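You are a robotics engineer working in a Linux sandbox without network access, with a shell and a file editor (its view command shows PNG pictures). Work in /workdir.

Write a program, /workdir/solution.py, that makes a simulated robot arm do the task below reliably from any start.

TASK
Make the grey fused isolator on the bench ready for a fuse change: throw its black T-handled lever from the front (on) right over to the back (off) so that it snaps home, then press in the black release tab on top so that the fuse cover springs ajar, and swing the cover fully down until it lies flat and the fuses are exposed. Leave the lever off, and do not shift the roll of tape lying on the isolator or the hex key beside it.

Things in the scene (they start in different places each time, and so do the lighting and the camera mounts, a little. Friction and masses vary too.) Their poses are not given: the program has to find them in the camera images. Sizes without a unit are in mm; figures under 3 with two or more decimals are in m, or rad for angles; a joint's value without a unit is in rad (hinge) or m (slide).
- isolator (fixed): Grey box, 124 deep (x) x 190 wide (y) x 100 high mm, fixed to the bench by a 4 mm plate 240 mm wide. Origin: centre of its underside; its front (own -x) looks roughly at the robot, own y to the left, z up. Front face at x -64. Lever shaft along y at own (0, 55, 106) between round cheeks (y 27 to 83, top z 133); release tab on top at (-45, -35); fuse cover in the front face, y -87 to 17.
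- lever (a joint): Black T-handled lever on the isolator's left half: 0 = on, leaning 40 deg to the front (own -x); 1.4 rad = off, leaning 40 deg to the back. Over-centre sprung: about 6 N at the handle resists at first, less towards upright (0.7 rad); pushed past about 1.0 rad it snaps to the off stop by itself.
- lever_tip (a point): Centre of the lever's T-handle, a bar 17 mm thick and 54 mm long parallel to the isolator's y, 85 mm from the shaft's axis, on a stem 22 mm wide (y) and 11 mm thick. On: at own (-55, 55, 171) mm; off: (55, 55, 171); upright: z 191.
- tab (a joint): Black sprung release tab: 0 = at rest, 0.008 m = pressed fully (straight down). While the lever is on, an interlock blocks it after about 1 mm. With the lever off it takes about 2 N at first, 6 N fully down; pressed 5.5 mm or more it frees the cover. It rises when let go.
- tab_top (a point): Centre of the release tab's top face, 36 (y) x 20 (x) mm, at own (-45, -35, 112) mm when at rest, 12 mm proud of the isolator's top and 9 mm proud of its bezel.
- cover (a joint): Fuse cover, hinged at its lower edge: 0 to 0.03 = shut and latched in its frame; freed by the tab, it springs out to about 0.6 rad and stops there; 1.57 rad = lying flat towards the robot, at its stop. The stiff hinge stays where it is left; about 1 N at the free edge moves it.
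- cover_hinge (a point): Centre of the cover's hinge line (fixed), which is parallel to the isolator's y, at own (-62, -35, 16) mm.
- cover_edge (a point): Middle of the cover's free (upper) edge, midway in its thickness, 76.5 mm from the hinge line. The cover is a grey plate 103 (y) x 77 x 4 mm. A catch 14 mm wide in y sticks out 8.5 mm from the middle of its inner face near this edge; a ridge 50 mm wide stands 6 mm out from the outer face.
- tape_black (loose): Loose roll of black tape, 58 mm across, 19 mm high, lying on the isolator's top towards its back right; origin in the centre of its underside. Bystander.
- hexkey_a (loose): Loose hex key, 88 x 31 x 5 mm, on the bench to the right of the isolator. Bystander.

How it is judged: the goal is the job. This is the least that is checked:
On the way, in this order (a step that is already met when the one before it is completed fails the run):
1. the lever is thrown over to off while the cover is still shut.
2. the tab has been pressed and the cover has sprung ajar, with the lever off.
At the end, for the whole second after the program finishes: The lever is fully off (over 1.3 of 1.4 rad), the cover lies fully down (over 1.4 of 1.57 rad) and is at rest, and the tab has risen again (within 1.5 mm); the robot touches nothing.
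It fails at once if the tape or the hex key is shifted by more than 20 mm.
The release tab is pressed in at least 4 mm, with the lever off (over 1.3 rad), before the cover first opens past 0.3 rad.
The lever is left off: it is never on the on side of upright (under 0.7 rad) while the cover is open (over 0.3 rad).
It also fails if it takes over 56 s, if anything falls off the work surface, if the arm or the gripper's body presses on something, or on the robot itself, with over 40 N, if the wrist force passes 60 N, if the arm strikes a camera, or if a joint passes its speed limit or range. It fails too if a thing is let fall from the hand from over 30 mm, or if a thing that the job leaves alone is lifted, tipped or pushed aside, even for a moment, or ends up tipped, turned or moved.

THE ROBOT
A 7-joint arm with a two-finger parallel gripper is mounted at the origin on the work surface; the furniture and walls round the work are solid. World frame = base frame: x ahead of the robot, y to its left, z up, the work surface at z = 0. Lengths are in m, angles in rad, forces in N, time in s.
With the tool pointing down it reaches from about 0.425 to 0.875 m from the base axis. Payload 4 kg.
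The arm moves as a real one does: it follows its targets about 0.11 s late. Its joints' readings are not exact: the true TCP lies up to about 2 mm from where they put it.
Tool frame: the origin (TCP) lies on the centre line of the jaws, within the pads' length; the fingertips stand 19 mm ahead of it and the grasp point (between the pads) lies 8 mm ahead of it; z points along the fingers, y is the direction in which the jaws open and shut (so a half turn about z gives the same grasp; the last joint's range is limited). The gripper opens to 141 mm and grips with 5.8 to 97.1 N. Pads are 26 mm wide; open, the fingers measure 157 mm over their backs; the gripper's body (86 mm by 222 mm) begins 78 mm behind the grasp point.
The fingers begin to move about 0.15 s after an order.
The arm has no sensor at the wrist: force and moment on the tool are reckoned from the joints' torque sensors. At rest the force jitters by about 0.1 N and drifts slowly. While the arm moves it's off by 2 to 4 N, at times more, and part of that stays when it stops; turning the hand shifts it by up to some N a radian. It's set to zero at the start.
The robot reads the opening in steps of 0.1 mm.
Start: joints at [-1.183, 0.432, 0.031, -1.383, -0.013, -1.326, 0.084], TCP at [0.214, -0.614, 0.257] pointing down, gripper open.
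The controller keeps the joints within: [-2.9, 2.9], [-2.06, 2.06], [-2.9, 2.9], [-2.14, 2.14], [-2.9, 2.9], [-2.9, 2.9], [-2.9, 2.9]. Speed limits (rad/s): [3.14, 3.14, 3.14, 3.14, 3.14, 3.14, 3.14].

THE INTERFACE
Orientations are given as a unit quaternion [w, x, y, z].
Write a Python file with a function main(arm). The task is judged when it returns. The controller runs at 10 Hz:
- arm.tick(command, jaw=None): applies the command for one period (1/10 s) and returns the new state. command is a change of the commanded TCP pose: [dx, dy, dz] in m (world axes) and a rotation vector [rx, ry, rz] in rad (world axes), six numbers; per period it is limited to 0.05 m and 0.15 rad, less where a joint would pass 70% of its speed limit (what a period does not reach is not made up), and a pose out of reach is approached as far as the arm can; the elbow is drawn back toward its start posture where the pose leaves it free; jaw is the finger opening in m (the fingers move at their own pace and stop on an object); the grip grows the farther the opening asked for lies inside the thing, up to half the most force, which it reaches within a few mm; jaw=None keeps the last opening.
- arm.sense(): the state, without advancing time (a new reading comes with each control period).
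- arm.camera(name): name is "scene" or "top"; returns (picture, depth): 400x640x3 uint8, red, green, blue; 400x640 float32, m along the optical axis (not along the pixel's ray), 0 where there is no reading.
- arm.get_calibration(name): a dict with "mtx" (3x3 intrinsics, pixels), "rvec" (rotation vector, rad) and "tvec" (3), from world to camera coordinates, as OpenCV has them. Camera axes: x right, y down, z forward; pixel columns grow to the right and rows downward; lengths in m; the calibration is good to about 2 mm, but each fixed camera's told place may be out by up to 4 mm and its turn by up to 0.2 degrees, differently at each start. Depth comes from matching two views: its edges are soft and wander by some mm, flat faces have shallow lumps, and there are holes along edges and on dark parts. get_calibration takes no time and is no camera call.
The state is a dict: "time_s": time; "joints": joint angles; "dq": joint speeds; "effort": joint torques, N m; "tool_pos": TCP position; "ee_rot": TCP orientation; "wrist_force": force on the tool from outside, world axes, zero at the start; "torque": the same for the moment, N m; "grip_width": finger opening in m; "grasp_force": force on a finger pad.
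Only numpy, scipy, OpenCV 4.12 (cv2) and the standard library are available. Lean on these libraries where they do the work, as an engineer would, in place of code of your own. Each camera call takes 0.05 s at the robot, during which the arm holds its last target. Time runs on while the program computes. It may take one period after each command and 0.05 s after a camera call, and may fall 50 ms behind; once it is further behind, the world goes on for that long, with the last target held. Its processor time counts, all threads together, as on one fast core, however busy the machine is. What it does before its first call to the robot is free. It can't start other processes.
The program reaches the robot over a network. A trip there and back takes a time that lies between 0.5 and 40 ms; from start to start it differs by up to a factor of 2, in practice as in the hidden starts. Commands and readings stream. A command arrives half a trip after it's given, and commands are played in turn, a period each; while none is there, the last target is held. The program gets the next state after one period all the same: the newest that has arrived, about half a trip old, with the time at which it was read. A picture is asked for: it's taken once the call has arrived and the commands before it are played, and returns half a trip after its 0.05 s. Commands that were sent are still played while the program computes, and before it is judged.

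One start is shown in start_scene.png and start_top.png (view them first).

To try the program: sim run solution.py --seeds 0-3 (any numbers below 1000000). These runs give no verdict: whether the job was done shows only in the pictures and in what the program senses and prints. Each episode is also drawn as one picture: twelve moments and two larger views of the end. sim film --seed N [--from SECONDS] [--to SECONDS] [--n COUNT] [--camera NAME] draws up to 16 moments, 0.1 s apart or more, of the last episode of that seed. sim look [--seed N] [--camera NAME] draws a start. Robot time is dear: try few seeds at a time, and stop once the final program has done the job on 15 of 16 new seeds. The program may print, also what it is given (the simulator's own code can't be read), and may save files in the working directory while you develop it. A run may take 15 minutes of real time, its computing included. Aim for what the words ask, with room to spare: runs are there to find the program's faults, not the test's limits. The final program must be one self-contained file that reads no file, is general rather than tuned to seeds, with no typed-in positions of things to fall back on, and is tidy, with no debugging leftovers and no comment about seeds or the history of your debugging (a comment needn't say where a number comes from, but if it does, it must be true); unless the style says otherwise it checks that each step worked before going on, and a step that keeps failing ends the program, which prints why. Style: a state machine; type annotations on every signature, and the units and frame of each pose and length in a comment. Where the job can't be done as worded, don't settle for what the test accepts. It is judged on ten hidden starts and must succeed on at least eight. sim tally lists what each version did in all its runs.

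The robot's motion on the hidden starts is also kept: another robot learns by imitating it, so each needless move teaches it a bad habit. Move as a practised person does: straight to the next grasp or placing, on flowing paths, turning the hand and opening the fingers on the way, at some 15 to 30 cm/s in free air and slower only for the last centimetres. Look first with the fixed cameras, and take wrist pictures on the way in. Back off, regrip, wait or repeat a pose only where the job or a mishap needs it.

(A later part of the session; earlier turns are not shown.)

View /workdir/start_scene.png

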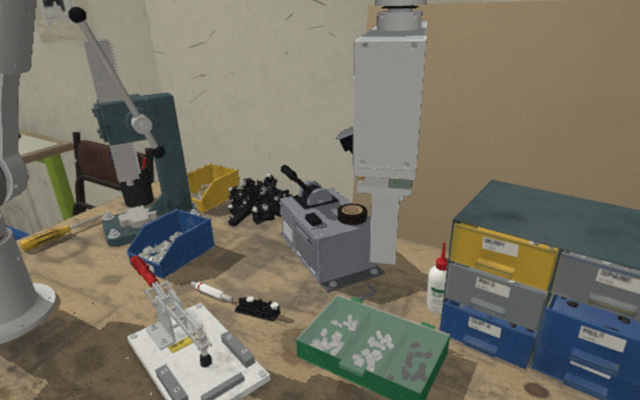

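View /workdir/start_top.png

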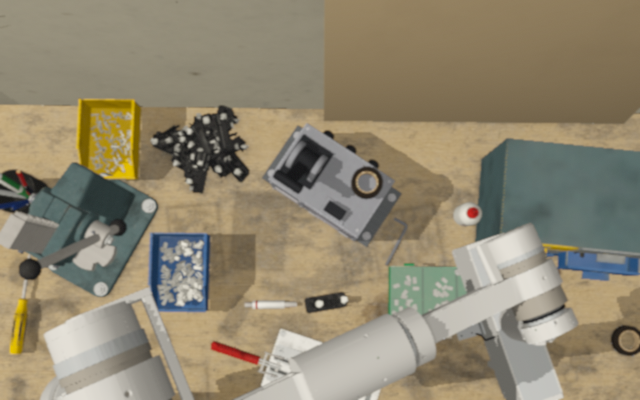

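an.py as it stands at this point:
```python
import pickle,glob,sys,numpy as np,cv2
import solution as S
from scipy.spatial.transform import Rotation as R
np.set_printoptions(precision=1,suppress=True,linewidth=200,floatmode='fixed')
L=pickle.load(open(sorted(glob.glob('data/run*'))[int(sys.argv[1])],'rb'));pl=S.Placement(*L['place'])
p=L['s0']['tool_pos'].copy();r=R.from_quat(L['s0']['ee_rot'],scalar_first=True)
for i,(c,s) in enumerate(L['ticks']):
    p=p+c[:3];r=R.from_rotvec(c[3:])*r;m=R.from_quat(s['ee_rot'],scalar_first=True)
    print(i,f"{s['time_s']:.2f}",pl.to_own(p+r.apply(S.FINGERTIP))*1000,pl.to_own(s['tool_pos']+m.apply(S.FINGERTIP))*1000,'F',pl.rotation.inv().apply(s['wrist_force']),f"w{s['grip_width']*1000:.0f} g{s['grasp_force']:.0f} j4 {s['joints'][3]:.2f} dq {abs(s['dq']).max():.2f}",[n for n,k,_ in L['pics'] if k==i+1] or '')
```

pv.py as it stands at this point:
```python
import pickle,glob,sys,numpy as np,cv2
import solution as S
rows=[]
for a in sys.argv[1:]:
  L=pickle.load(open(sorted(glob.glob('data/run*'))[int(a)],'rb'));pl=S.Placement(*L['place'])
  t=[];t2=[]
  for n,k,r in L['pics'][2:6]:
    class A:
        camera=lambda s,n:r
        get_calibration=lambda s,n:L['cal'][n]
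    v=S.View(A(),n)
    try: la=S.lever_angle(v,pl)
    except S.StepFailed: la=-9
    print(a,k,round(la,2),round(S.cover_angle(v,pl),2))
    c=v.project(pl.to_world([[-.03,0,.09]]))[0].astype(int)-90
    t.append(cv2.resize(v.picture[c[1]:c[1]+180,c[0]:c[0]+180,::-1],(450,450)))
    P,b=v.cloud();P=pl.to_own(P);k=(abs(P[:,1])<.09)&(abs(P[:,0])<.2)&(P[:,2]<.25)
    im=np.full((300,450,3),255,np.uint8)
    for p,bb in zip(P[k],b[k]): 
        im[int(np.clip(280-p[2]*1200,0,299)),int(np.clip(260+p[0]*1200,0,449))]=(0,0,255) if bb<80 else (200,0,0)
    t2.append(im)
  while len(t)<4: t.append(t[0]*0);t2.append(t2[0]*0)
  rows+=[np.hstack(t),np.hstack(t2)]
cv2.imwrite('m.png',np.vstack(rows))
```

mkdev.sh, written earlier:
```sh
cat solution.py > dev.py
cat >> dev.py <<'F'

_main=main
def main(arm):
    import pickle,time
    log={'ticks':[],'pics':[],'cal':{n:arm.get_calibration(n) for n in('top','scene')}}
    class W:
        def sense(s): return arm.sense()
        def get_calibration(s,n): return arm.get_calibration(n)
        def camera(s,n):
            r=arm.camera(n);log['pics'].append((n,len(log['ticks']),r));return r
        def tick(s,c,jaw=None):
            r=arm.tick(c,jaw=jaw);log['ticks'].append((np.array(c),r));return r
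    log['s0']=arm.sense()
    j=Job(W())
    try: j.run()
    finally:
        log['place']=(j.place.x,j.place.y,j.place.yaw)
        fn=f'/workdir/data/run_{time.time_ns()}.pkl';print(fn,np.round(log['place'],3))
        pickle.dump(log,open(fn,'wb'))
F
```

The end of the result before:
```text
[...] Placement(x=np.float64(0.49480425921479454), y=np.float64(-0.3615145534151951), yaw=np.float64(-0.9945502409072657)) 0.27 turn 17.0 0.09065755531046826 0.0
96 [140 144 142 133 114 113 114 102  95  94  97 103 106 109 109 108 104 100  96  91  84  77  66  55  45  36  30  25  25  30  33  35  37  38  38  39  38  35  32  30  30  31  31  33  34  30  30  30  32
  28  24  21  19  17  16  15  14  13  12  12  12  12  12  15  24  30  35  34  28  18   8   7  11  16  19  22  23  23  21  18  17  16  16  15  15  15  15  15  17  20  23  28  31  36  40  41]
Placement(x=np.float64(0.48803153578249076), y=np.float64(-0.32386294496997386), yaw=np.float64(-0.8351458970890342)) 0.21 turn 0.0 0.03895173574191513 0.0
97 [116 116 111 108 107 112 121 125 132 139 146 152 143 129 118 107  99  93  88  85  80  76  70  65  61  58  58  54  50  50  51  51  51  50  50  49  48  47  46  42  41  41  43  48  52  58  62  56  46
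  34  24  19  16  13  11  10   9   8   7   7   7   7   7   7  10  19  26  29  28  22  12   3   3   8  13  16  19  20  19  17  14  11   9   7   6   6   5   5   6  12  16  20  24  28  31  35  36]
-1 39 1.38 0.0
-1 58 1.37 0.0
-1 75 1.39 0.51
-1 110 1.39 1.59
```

```bash
cd /workdir; sh mkdev.sh; sim run dev.py --seeds 1; sim run dev.py --seeds 4; python3 an.py -2; python3 an.py -1 | sed -n '24,200p'; python3 pv.py -2 -1
```

View /workdir/m.png

```text
seed 1: ran (11.03 s, 0.09 s of it while the program computed)
  peaks (forces smoothed over 0.04 s; joint_speed as a share of its limit): {'wrist_N': 22.26, 'joint_speed': 0.21}
  printed:
    Done: the lever is off and the cover lies flat.
    /workdir/data/run_1799217477439441528.pkl [ 0.464 -0.301 -0.321]
seed 1 drawn, picture: /workdir/pics/film_8_1.png
1 run
seed 4: ran (11.28 s, 0.09 s of it while the program computed)
  peaks (forces smoothed over 0.04 s; joint_speed as a share of its limit): {'wrist_N': 20.25, 'joint_speed': 0.19}
  printed:
    Done: the lever is off and the cover lies flat.
    /workdir/data/run_1799217496006599011.pkl [ 0.495 -0.362 -0.995]
seed 4 drawn, picture: /workdir/pics/film_9_4.png
1 run
0 0.33 [-137.9 -373.8  234.7] [-137.9 -376.6  235.1] F [ 0.1 -0.0 -0.1] w141 g0 j4 -1.38 dq 0.01 
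1 0.43 [-137.9 -365.6  233.5] [-138.4 -376.3  235.5] F [ 0.6 -0.6 -0.1] w139 g0 j4 -1.39 dq 0.14 
2 0.53 [-137.9 -351.9  231.5] [-140.4 -370.7  235.7] F [-0.4 -1.5  0.7] w129 g0 j4 -1.40 dq 0.32 
3 0.63 [-137.9 -332.8  228.8] [-139.8 -358.0  234.6] F [ 1.2 -0.2  0.3] w115 g0 j4 -1.43 dq 0.47 
4 0.73 [-137.8 -311.1  225.6] [-139.6 -340.6  232.4] F [-0.6 -0.1 -0.6] w101 g0 j4 -1.48 dq 0.57 
5 0.83 [-137.7 -287.9  222.1] [-139.1 -319.6  229.6] F [0.8 1.7 0.1] w86 g0 j4 -1.52 dq 0.61 
6 0.93 [-137.3 -264.2  218.5] [-138.7 -296.8  226.5] F [-0.3  2.3 -0.0] w72 g0 j4 -1.58 dq 0.58 
7 1.03 [-136.8 -241.1  214.8] [-138.2 -273.3  223.1] F [1.0 1.6 1.2] w58 g0 j4 -1.63 dq 0.51 
8 1.13 [-136.1 -218.4  211.1] [-137.5 -249.8  219.6] F [1.6 3.1 0.3] w44 g0 j4 -1.67 dq 0.45 
9 1.23 [-135.2 -196.2  207.3] [-136.7 -226.9  216.0] F [0.4 3.4 0.6] w30 g0 j4 -1.72 dq 0.42 
10 1.33 [-134.0 -174.5  203.4] [-135.7 -204.4  212.3] F [1.3 2.9 1.3] w15 g0 j4 -1.76 dq 0.39 
11 1.43 [-132.7 -153.3  199.4] [-134.3 -182.3  208.6] F [0.6 3.9 0.1] w3 g0 j4 -1.79 dq 0.36 
12 1.53 [-131.1 -132.5  195.3] [-132.7 -160.7  204.8] F [1.0 4.5 0.5] w0 g0 j4 -1.83 dq 0.33 
13 1.63 [-129.3 -112.3  191.2] [-130.7 -139.1  200.8] F [0.9 4.5 0.3] w0 g0 j4 -1.86 dq 0.33 
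14 1.73 [-127.3  -92.5  187.0] [-128.6 -118.0  196.7] F [0.8 4.8 0.4] w0 g0 j4 -1.89 dq 0.32 
15 1.83 [-125.1  -73.2  182.7] [-126.8  -98.2  192.5] F [-0.5  3.5 -0.1] w0 g0 j4 -1.91 dq 0.33 
16 1.93 [-122.6  -54.4  178.3] [-124.7  -78.7  188.3] F [1.3 4.5 0.3] w0 g0 j4 -1.94 dq 0.33 
17 2.03 [-120.0  -36.1  173.9] [-122.3  -59.7  184.0] F [1.0 5.4 0.5] w0 g0 j4 -1.96 dq 0.34 
18 2.13 [-117.2  -18.3  169.4] [-119.8  -41.2  179.6] F [ 0.2  4.2 -0.4] w0 g0 j4 -1.98 dq 0.34 
19 2.23 [-114.3   -1.0  164.9] [-117.1  -23.1  175.2] F [ 1.2  4.6 -0.2] w0 g0 j4 -1.99 dq 0.34 
20 2.33 [-111.2   15.7  160.5] [-114.2   -5.6  170.7] F [ 0.2  4.8 -0.2] w0 g0 j4 -2.01 dq 0.36 
21 2.43 [-107.5   30.0  156.7] [-111.2   11.5  166.2] F [-0.1  5.6 -0.4] w0 g0 j4 -2.02 dq 0.38 
22 2.53 [-102.4   40.8  154.2] [-107.7   26.8  163.2] F [-0.4  5.4 -1.0] w0 g0 j4 -2.03 dq 0.34 
23 2.63 [-95.9  47.9 153.1] [-104.2   39.3  161.1] F [-0.0  6.0  0.3] w0 g0 j4 -2.03 dq 0.28 
24 2.73 [-88.4  52.0 153.2] [-101.1   47.8  157.5] F [-2.7  5.7 -0.8] w0 g0 j4 -2.03 dq 0.19 
25 2.83 [-81.1  54.2 154.4] [-93.5  53.2 156.5] F [-0.5  6.2 -0.9] w0 g0 j4 -2.01 dq 0.15 
26 2.93 [-75.0  55.1 156.6] [-84.4  55.1 157.4] F [-0.7  5.0 -0.4] w0 g0 j4 -2.00 dq 0.17 
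27 3.03 [-68.8  55.2 160.3] [-76.3  55.7 159.3] F [0.9 5.6 0.0] w0 g0 j4 -1.98 dq 0.13 
28 3.13 [-61.7  54.9 164.6] [-71.7  55.1 162.4] F [-0.2  5.6  0.9] w0 g0 j4 -1.97 dq 0.10 
29 3.23 [-53.5  54.9 168.0] [-69.5  54.9 163.9] F [-4.6  7.0 -0.2] w0 g3 j4 -1.97 dq 0.12 
30 3.33 [-44.9  55.0 170.3] [-66.1  54.8 166.3] F [-13.5   9.1   5.4] w0 g6 j4 -1.97 dq 0.11 
31 3.43 [-36.2  55.0 171.9] [-61.1  54.3 169.1] F [-19.5  10.2  13.0] w0 g9 j4 -1.97 dq 0.21 
32 3.53 [-27.4  55.0 172.7] [-50.0  51.0 171.6] F [-9.9  8.7  6.3] w0 g5 j4 -1.96 dq 0.30 
33 3.63 [-18.5  55.0 172.7] [-38.0  49.2 174.5] F [-6.1  6.9  3.8] w0 g3 j4 -1.96 dq 0.24 
34 3.73 [ -9.7  55.0 171.8] [-27.5  48.8 176.1] F [-5.0  6.0  2.0] w0 g2 j4 -1.95 dq 0.29 
35 3.83 [ -1.0  55.0 170.2] [-16.5  49.1 176.1] F [-3.1  5.0  0.3] w0 g1 j4 -1.95 dq 0.31 
36 3.93 [  7.5  55.0 167.6] [ -5.9  50.8 175.0] F [-2.1  4.9  2.3] w0 g1 j4 -1.95 dq 0.31 
37 4.03 [ 15.0  55.0 164.7] [  4.6  51.5 173.9] F [-2.4  5.0  0.4] w0 g0 j4 -1.95 dq 0.32 
38 4.13 [ 17.7  55.0 163.6] [ 14.4  53.3 172.3] F [0.2 4.5 0.4] w0 g0 j4 -1.96 dq 0.25 
39 4.23 [ 17.7  55.0 163.6] [ 18.4  57.4 169.8] F [-0.2  4.7  0.2] w0 g0 j4 -1.96 dq 0.13 ['scene']
40 4.41 [ 15.7  52.4 163.5] [ 18.0  57.8 168.0] F [-1.7  5.2  0.6] w0 g0 j4 -1.96 dq 0.05 
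41 4.51 [  9.7  44.9 163.3] [ 14.1  55.4 165.8] F [-0.8  5.0 -0.5] w0 g0 j4 -1.96 dq 0.26 
42 4.61 [ -0.1  32.4 162.6] [  8.6  49.6 165.1] F [-0.4  5.9  1.2] w0 g0 j4 -1.94 dq 0.46 
43 4.71 [-13.1  15.6 160.6] [  0.5  38.8 164.6] F [0.4 6.3 0.1] w0 g0 j4 -1.92 dq 0.62 
44 4.81 [-26.1  -2.0 155.7] [-10.7  24.2 162.9] F [1.1 6.6 1.6] w0 g0 j4 -1.89 dq 0.61 
45 4.91 [-35.5 -15.7 147.7] [-23.1   6.8 158.9] F [0.6 4.6 1.1] w0 g0 j4 -1.86 dq 0.41 
46 5.01 [-41.4 -25.5 136.9] [-34.0 -10.1 152.0] F [1.0 4.9 0.7] w0 g0 j4 -1.85 dq 0.24 
47 5.11 [-44.1 -31.9 124.4] [-42.0 -25.1 143.3] F [-0.5  5.0  1.7] w0 g0 j4 -1.85 dq 0.18 
48 5.21 [-44.9 -34.5 114.5] [-44.2 -33.2 132.8] F [1.0 5.1 1.1] w0 g0 j4 -1.86 dq 0.24 
49 5.31 [-45.0 -35.1 109.1] [-44.7 -33.3 121.8] F [0.6 6.5 0.2] w0 g0 j4 -1.87 dq 0.21 
50 5.41 [-45.1 -35.1 105.9] [-44.2 -31.7 114.7] F [0.8 5.0 1.0] w0 g0 j4 -1.88 dq 0.12 
51 5.51 [-45.0 -35.1 103.4] [-44.4 -31.8 110.8] F [0.8 6.1 3.5] w0 g1 j4 -1.88 dq 0.06 
52 5.61 [-45.0 -35.0 101.7] [-44.5 -32.4 108.4] F [0.7 7.4 4.7] w0 g2 j4 -1.88 dq 0.05 
53 5.71 [-45.0 -35.0 100.4] [-44.7 -32.9 106.4] F [1.0 7.8 5.1] w0 g2 j4 -1.89 dq 0.06 
54 5.81 [-45.0 -35.0  99.2] [-44.9 -33.6 104.8] F [1.1 7.6 5.8] w0 g2 j4 -1.89 dq 0.03 
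55 5.91 [-45.0 -35.0  98.2] [-45.0 -33.9 103.7] F [ 1.1  9.0 10.4] w0 g5 j4 -1.89 dq 0.02 
56 6.01 [-45.0 -35.0  98.2] [-45.0 -33.9 103.6] F [ 0.9  9.5 16.2] w0 g8 j4 -1.89 dq 0.02 ['scene']
57 6.18 [-45.0 -35.0  98.2] [-45.0 -33.9 103.6] F [ 1.0  9.5 17.1] w0 g8 j4 -1.89 dq 0.01 ['scene']
58 6.36 [-45.0 -35.0  98.2] [-45.0 -33.9 103.6] F [ 1.1  9.6 17.6] w0 g8 j4 -1.89 dq 0.01 ['scene']
59 6.54 [-45.2 -34.9 101.3] [-45.1 -33.9 103.5] F [ 0.9  9.6 18.2] w0 g9 j4 -1.89 dq 0.02 
60 6.64 [-46.3 -34.0 109.9] [-45.0 -33.9 103.7] F [ 1.0  8.9 12.4] w0 g6 j4 -1.89 dq 0.02 
61 6.74 [-50.6 -31.7 116.7] [-46.5 -34.1 107.3] F [3.6 4.4 3.4] w0 g2 j4 -1.88 dq 0.16 
62 6.84 [-59.7 -27.0 120.0] [-52.1 -33.1 114.4] F [ 0.4  5.8 -0.2] w0 g0 j4 -1.89 dq 0.17 
63 6.94 [-71.1 -20.3 118.5] [-58.9 -31.7 120.5] F [2.5 5.6 0.9] w0 g0 j4 -1.90 dq 0.21 
64 7.04 [-80.0 -13.8 112.2] [-71.3 -25.4 121.4] F [1.9 4.6 0.6] w0 g0 j4 -1.92 dq 0.30 
65 7.14 [-85.8  -8.9 101.5] [-80.6 -16.1 116.9] F [0.0 4.1 1.3] w0 g0 j4 -1.96 dq 0.30 
66 7.24 [-88.8  -7.7  88.2] [-85.5  -7.6 108.0] F [ 0.8  7.2 -0.6] w0 g0 j4 -1.98 dq 0.29 
67 7.34 [-93.0  -8.0  80.2] [-88.7  -6.0  97.5] F [0.6 5.0 0.4] w0 g0 j4 -2.00 dq 0.22 
68 7.44 [-100.7   -8.1   76.0] [-92.6  -5.9  87.7] F [-0.3  4.8 -0.6] w0 g0 j4 -2.01 dq 0.14 
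69 7.54 [-108.3   -8.0   71.4] [-97.1  -7.2  81.6] F [0.6 4.9 0.3] w0 g0 j4 -2.02 dq 0.09 
70 7.64 [-114.7   -8.0   65.5] [-104.1   -7.4   77.0] F [3.6 5.6 2.3] w0 g1 j4 -2.02 dq 0.10 
71 7.74 [-120.6   -8.0   59.0] [-111.7   -7.6   71.2] F [3.7 5.5 2.8] w0 g1 j4 -2.02 dq 0.13 
72 7.84 [-125.2   -8.0   51.6] [-118.7   -7.8   64.6] F [2.8 5.7 2.0] w0 g1 j4 -2.02 dq 0.16 
73 7.94 [-128.6   -8.0   43.5] [-124.2   -7.8   57.3] F [3.9 4.7 2.3] w0 g1 j4 -2.03 dq 0.19 
74 8.04 [-131.0   -8.0   35.1] [-129.6   -7.7   48.8] F [4.0 4.0 2.5] w0 g1 j4 -2.03 dq 0.22 
75 8.14 [-132.2   -8.0   27.6] [-133.6   -7.6   40.3] F [3.1 5.4 2.3] w0 g1 j4 -2.02 dq 0.22 
76 8.24 [-132.5   -8.0   22.5] [-135.6   -7.6   32.7] F [1.4 5.4 1.3] w0 g1 j4 -2.02 dq 0.18 
77 8.34 [-132.6   -8.0   19.3] [-136.5   -7.6   27.3] F [1.9 4.4 1.1] w0 g1 j4 -2.02 dq 0.11 
78 8.44 [-132.5   -8.0   17.4] [-135.8   -8.0   23.7] F [0.3 5.1 0.4] w0 g1 j4 -2.02 dq 0.08 
79 8.54 [-132.5   -8.0   16.0] [-134.5   -8.5   21.6] F [0.2 5.0 0.5] w0 g0 j4 -2.02 dq 0.05 
80 8.64 [-132.5   -8.0   14.9] [-133.6   -8.6   20.3] F [-0.1  4.9  0.6] w0 g0 j4 -2.02 dq 0.04 
81 8.74 [-132.5   -8.0   14.0] [-133.6   -8.7   19.8] F [0.1 5.2 8.0] w0 g4 j4 -2.02 dq 0.01 
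82 8.84 [-132.5   -8.0   16.5] [-133.7   -8.7   19.5] F [ 0.7  5.1 11.7] w0 g6 j4 -2.02 dq 0.01 
83 8.94 [-132.5   -8.0   24.2] [-133.7   -8.7   19.6] F [0.3 4.9 9.9] w0 g5 j4 -2.02 dq 0.01 
84 9.04 [-132.5   -8.0   36.9] [-135.2   -8.2   22.9] F [ 0.9  5.1 -2.9] w0 g0 j4 -2.01 dq 0.22 
85 9.14 [-132.5   -8.0   54.7] [-136.0   -8.7   34.1] F [ 1.6  4.4 -1.6] w0 g0 j4 -2.01 dq 0.32 
86 9.24 [-132.5   -8.0   76.3] [-135.5   -9.0   50.6] F [ 1.6  5.6 -2.0] w0 g0 j4 -1.99 dq 0.43 
87 9.34 [-132.5   -8.0   94.1] [-135.1   -8.6   70.8] F [ 0.9  5.4 -0.6] w0 g0 j4 -1.98 dq 0.46 
88 9.44 [-132.5   -8.0  106.8] [-134.6   -8.2   89.6] F [ 1.6  4.5 -0.6] w0 g0 j4 -1.96 dq 0.38 
89 9.54 [-132.5   -8.0  114.4] [-134.4   -7.9  104.0] F [ 1.2  5.5 -0.4] w0 g0 j4 -1.95 dq 0.28 
90 9.64 [-132.5   -8.0  116.9] [-134.3   -7.6  113.7] F [1.4 5.2 0.0] w0 g0 j4 -1.94 dq 0.16 ['scene']
23 2.64 [-103.4   39.4  154.5] [-113.2   21.8  163.2] F [0.8 1.6 0.5] w0 g0 j4 -1.85 dq 0.23 
24 2.74 [-96.8  47.1 153.2] [-107.4   35.2  159.5] F [-0.1  1.3  0.1] w0 g0 j4 -1.83 dq 0.21 
25 2.84 [-89.4  51.6 153.1] [-100.4   46.1  157.4] F [ 1.8  3.3 -0.3] w0 g0 j4 -1.81 dq 0.22 
26 2.94 [-81.9  54.0 154.2] [-93.2  51.3 156.7] F [ 1.0  2.4 -0.5] w0 g0 j4 -1.79 dq 0.22 
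27 3.04 [-75.6  55.0 156.3] [-85.7  53.4 157.1] F [1.8 0.7 0.1] w0 g0 j4 -1.77 dq 0.21 
28 3.14 [-69.5  55.3 159.8] [-78.8  54.3 158.9] F [1.5 1.4 0.6] w0 g0 j4 -1.75 dq 0.16 
29 3.24 [-62.5  55.2 164.2] [-73.2  53.5 161.7] F [ 1.0  3.5 -0.7] w0 g1 j4 -1.74 dq 0.09 
30 3.34 [-54.3  55.2 167.8] [-70.6  52.5 163.2] F [-4.9 -0.8  0.6] w0 g3 j4 -1.74 dq 0.14 
31 3.44 [-45.7  55.4 170.2] [-64.8  52.6 166.6] F [-8.9  0.1  5.2] w0 g6 j4 -1.74 dq 0.15 
32 3.54 [-36.9  55.5 172.0] [-58.4  52.8 169.6] F [-14.5  -0.2  13.2] w0 g8 j4 -1.74 dq 0.17 
33 3.64 [-28.0  55.6 172.9] [-49.0  53.8 171.7] F [-10.1   2.3   9.8] w0 g5 j4 -1.74 dq 0.29 
34 3.74 [-19.1  55.7 172.9] [-37.9  54.7 173.1] F [-5.0  2.0  2.0] w0 g3 j4 -1.74 dq 0.26 
35 3.84 [-10.2  55.8 172.1] [-27.5  55.2 174.7] F [-4.0  1.6 -2.0] w0 g1 j4 -1.74 dq 0.30 
36 3.94 [ -1.4  55.9 170.4] [-15.4  55.7 176.6] F [-0.8  1.9 -1.5] w0 g1 j4 -1.74 dq 0.31 
37 4.04 [  7.2  56.0 167.8] [ -4.5  56.0 176.8] F [-0.0  1.5 -0.4] w0 g0 j4 -1.74 dq 0.33 
38 4.14 [ 14.8  56.1 164.9] [  5.1  56.0 175.3] F [1.3 1.8 1.1] w0 g0 j4 -1.74 dq 0.32 
39 4.24 [ 17.5  56.1 163.8] [ 13.2  55.9 172.7] F [2.5 1.9 0.5] w0 g0 j4 -1.75 dq 0.27 
40 4.34 [ 17.5  56.1 163.8] [ 17.3  54.8 170.1] F [2.4 1.7 0.2] w0 g0 j4 -1.75 dq 0.11 ['scene']
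41 4.53 [ 15.5  53.5 163.7] [ 18.9  51.7 168.3] F [1.7 1.2 0.2] w0 g0 j4 -1.76 dq 0.03 
42 4.62 [  9.4  45.7 163.5] [ 15.5  51.6 166.6] F [ 2.2  1.8 -0.2] w0 g0 j4 -1.76 dq 0.24 
43 4.72 [ -0.4  33.0 162.9] [  7.9  48.9 165.2] F [2.1 2.1 0.2] w0 g0 j4 -1.75 dq 0.44 
44 4.83 [-12.1  17.5 161.1] [ -0.9  40.4 164.7] F [2.0 2.5 0.8] w0 g0 j4 -1.73 dq 0.59 
45 4.92 [-24.9   0.2 156.6] [-11.5  26.5 163.4] F [1.0 3.5 0.9] w0 g0 j4 -1.72 dq 0.57 
46 5.03 [-34.6 -14.2 148.9] [-23.3  10.1 160.1] F [ 0.3  2.6 -0.0] w0 g0 j4 -1.71 dq 0.41 
47 5.12 [-40.9 -24.6 138.2] [-31.4  -5.1 155.5] F [0.7 2.0 0.5] w0 g0 j4 -1.71 dq 0.18 
48 5.22 [-43.9 -31.4 125.6] [-38.1 -19.9 146.4] F [1.6 2.4 1.1] w0 g0 j4 -1.73 dq 0.21 
49 5.33 [-44.9 -34.4 115.2] [-42.7 -32.2 134.4] F [ 0.9 -0.0  0.7] w0 g0 j4 -1.75 dq 0.25 
50 5.42 [-45.0 -35.0 109.5] [-45.5 -34.1 122.9] F [0.2 1.9 0.2] w0 g0 j4 -1.77 dq 0.22 
51 5.53 [-45.0 -35.1 106.1] [-46.7 -34.2 115.2] F [1.0 1.5 0.3] w0 g0 j4 -1.78 dq 0.13 
52 5.62 [-45.0 -35.0 103.6] [-46.7 -34.5 111.0] F [-0.6  2.2  2.4] w0 g1 j4 -1.78 dq 0.06 
53 5.72 [-45.0 -35.0 101.8] [-46.7 -34.4 108.5] F [-1.0  1.4  4.0] w0 g2 j4 -1.79 dq 0.05 
54 5.83 [-45.0 -35.0 100.5] [-46.6 -34.4 106.5] F [-1.2  0.9  4.3] w0 g2 j4 -1.79 dq 0.04 
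55 5.92 [-45.0 -35.0  99.3] [-46.7 -34.4 104.8] F [-1.4  1.0  4.9] w0 g2 j4 -1.79 dq 0.03 
56 6.03 [-45.0 -35.0  98.3] [-46.6 -34.5 103.7] F [-2.8  0.9 10.0] w0 g5 j4 -1.79 dq 0.01 
57 6.12 [-45.0 -35.0  98.3] [-46.6 -34.4 103.6] F [-4.0  0.4 14.6] w0 g7 j4 -1.79 dq 0.01 ['scene']
58 6.32 [-45.0 -35.0  98.3] [-46.6 -34.5 103.6] F [-4.5  0.9 15.5] w0 g8 j4 -1.79 dq 0.00 ['scene']
59 6.50 [-45.0 -35.0  98.3] [-46.6 -34.5 103.6] F [-4.6  1.2 15.5] w0 g8 j4 -1.79 dq 0.00 ['scene']
60 6.68 [-45.1 -34.8 101.3] [-46.6 -34.5 103.6] F [-4.6  1.3 15.7] w0 g8 j4 -1.79 dq 0.00 
61 6.78 [-46.2 -34.0 109.9] [-46.7 -34.5 103.6] F [-2.7  2.1 14.1] w0 g7 j4 -1.79 dq 0.01 
62 6.88 [-50.6 -31.7 116.7] [-46.7 -34.5 106.1] F [2.4 2.3 2.4] w0 g2 j4 -1.79 dq 0.11 
63 6.98 [-59.7 -27.0 120.0] [-49.5 -35.4 113.2] F [ 2.1  1.5 -1.0] w0 g0 j4 -1.79 dq 0.19 
64 7.08 [-71.1 -20.3 118.6] [-55.9 -33.0 120.1] F [ 2.4 -0.3  1.2] w0 g0 j4 -1.79 dq 0.17 
65 7.18 [-79.9 -13.8 112.2] [-67.0 -23.8 121.6] F [2.0 2.1 0.7] w0 g0 j4 -1.81 dq 0.26 
66 7.28 [-85.7  -8.9 101.5] [-79.7 -15.0 117.6] F [-0.4  4.8  0.8] w0 g0 j4 -1.83 dq 0.21 
67 7.38 [-88.8  -7.6  88.2] [-85.5 -10.0 110.1] F [0.6 2.5 0.7] w0 g0 j4 -1.85 dq 0.20 
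68 7.48 [-93.0  -8.0  80.2] [-88.7  -7.9  99.1] F [ 0.9  0.9 -0.5] w0 g0 j4 -1.87 dq 0.22 
69 7.58 [-100.6   -8.0   76.0] [-92.1  -7.3  88.6] F [ 0.5  1.2 -1.2] w0 g0 j4 -1.88 dq 0.12 
70 7.68 [-108.2   -8.0   71.4] [-97.5  -7.2  82.0] F [ 1.8  0.8 -1.1] w0 g0 j4 -1.88 dq 0.11 
71 7.78 [-114.7   -8.0   65.5] [-104.1   -7.4   77.6] F [3.1 2.6 1.0] w0 g1 j4 -1.88 dq 0.11 
72 7.88 [-120.6   -8.0   59.1] [-111.3   -7.6   71.9] F [3.4 3.9 1.6] w0 g1 j4 -1.88 dq 0.11 
73 7.98 [-125.2   -8.0   51.7] [-118.3   -7.9   65.3] F [2.1 2.9 1.9] w0 g1 j4 -1.88 dq 0.13 
74 8.08 [-128.6   -8.0   43.6] [-124.2   -8.2   57.9] F [2.5 3.3 2.0] w0 g1 j4 -1.88 dq 0.17 
75 8.18 [-131.0   -8.0   35.2] [-130.1   -9.2   49.1] F [2.1 3.3 1.7] w0 g1 j4 -1.88 dq 0.19 
76 8.28 [-132.2   -8.0   27.7] [-133.4   -9.2   40.9] F [0.6 3.5 2.8] w0 g1 j4 -1.88 dq 0.20 
77 8.38 [-132.5   -8.0   22.6] [-135.3   -9.3   33.2] F [0.1 3.0 2.1] w0 g1 j4 -1.87 dq 0.17 
78 8.48 [-132.5   -8.0   19.3] [-136.0   -9.7   27.5] F [-0.1  2.8  1.7] w0 g1 j4 -1.87 dq 0.09 
79 8.58 [-132.5   -8.0   17.4] [-135.3   -9.7   23.8] F [0.6 1.4 0.7] w0 g1 j4 -1.87 dq 0.07 
80 8.68 [-132.5   -8.0   16.1] [-134.0   -9.2   21.7] F [1.1 1.3 0.7] w0 g0 j4 -1.87 dq 0.05 
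81 8.78 [-132.5   -8.0   14.9] [-133.3   -8.6   20.3] F [1.3 1.0 1.2] w0 g1 j4 -1.87 dq 0.02 
82 8.88 [-132.5   -8.0   14.0] [-133.3   -8.6   19.9] F [1.4 0.7 7.9] w0 g4 j4 -1.87 dq 0.01 
83 8.98 [-132.5   -8.0   13.6] [-133.4   -8.7   19.6] F [ 2.1  0.8 12.0] w0 g6 j4 -1.87 dq 0.00 
84 9.08 [-132.5   -8.0   16.1] [-133.4   -8.7   19.5] F [ 1.6  0.8 14.4] w0 g7 j4 -1.87 dq 0.00 
85 9.18 [-132.5   -8.0   23.8] [-133.4   -8.7   19.6] F [ 2.0  0.9 12.4] w0 g6 j4 -1.87 dq 0.02 
86 9.28 [-132.5   -8.0   36.6] [-133.9   -8.9   21.6] F [ 2.5  1.0 -2.8] w0 g0 j4 -1.87 dq 0.16 
87 9.38 [-132.5   -8.0   54.4] [-134.7   -9.8   31.9] F [ 1.5  0.9 -1.6] w0 g0 j4 -1.86 dq 0.28 
88 9.48 [-132.5   -8.0   76.1] [-134.0  -10.0   48.5] F [ 1.7  1.7 -0.2] w0 g0 j4 -1.85 dq 0.37 
89 9.58 [-132.5   -8.0   94.0] [-133.4  -10.4   68.7] F [ 2.5  0.6 -0.3] w0 g0 j4 -1.83 dq 0.43 
90 9.68 [-132.5   -8.0  106.7] [-133.1   -9.9   88.0] F [1.8 2.0 0.2] w0 g0 j4 -1.82 dq 0.36 
91 9.78 [-132.5   -8.0  114.4] [-133.2   -9.4  103.0] F [ 1.8  1.5 -0.7] w0 g0 j4 -1.80 dq 0.27 
92 9.88 [-132.5   -8.0  116.9] [-133.4   -9.2  113.1] F [1.9 1.1 0.6] w0 g0 j4 -1.79 dq 0.16 ['scene']
-2 40 1.39 0.0
-2 57 -9 0.0
-2 58 -9 0.29
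-2 59 -9 0.34
-1 41 1.38 0.0
-1 58 1.37 0.0
-1 59 1.37 0.3
-1 60 1.38 0.36
```

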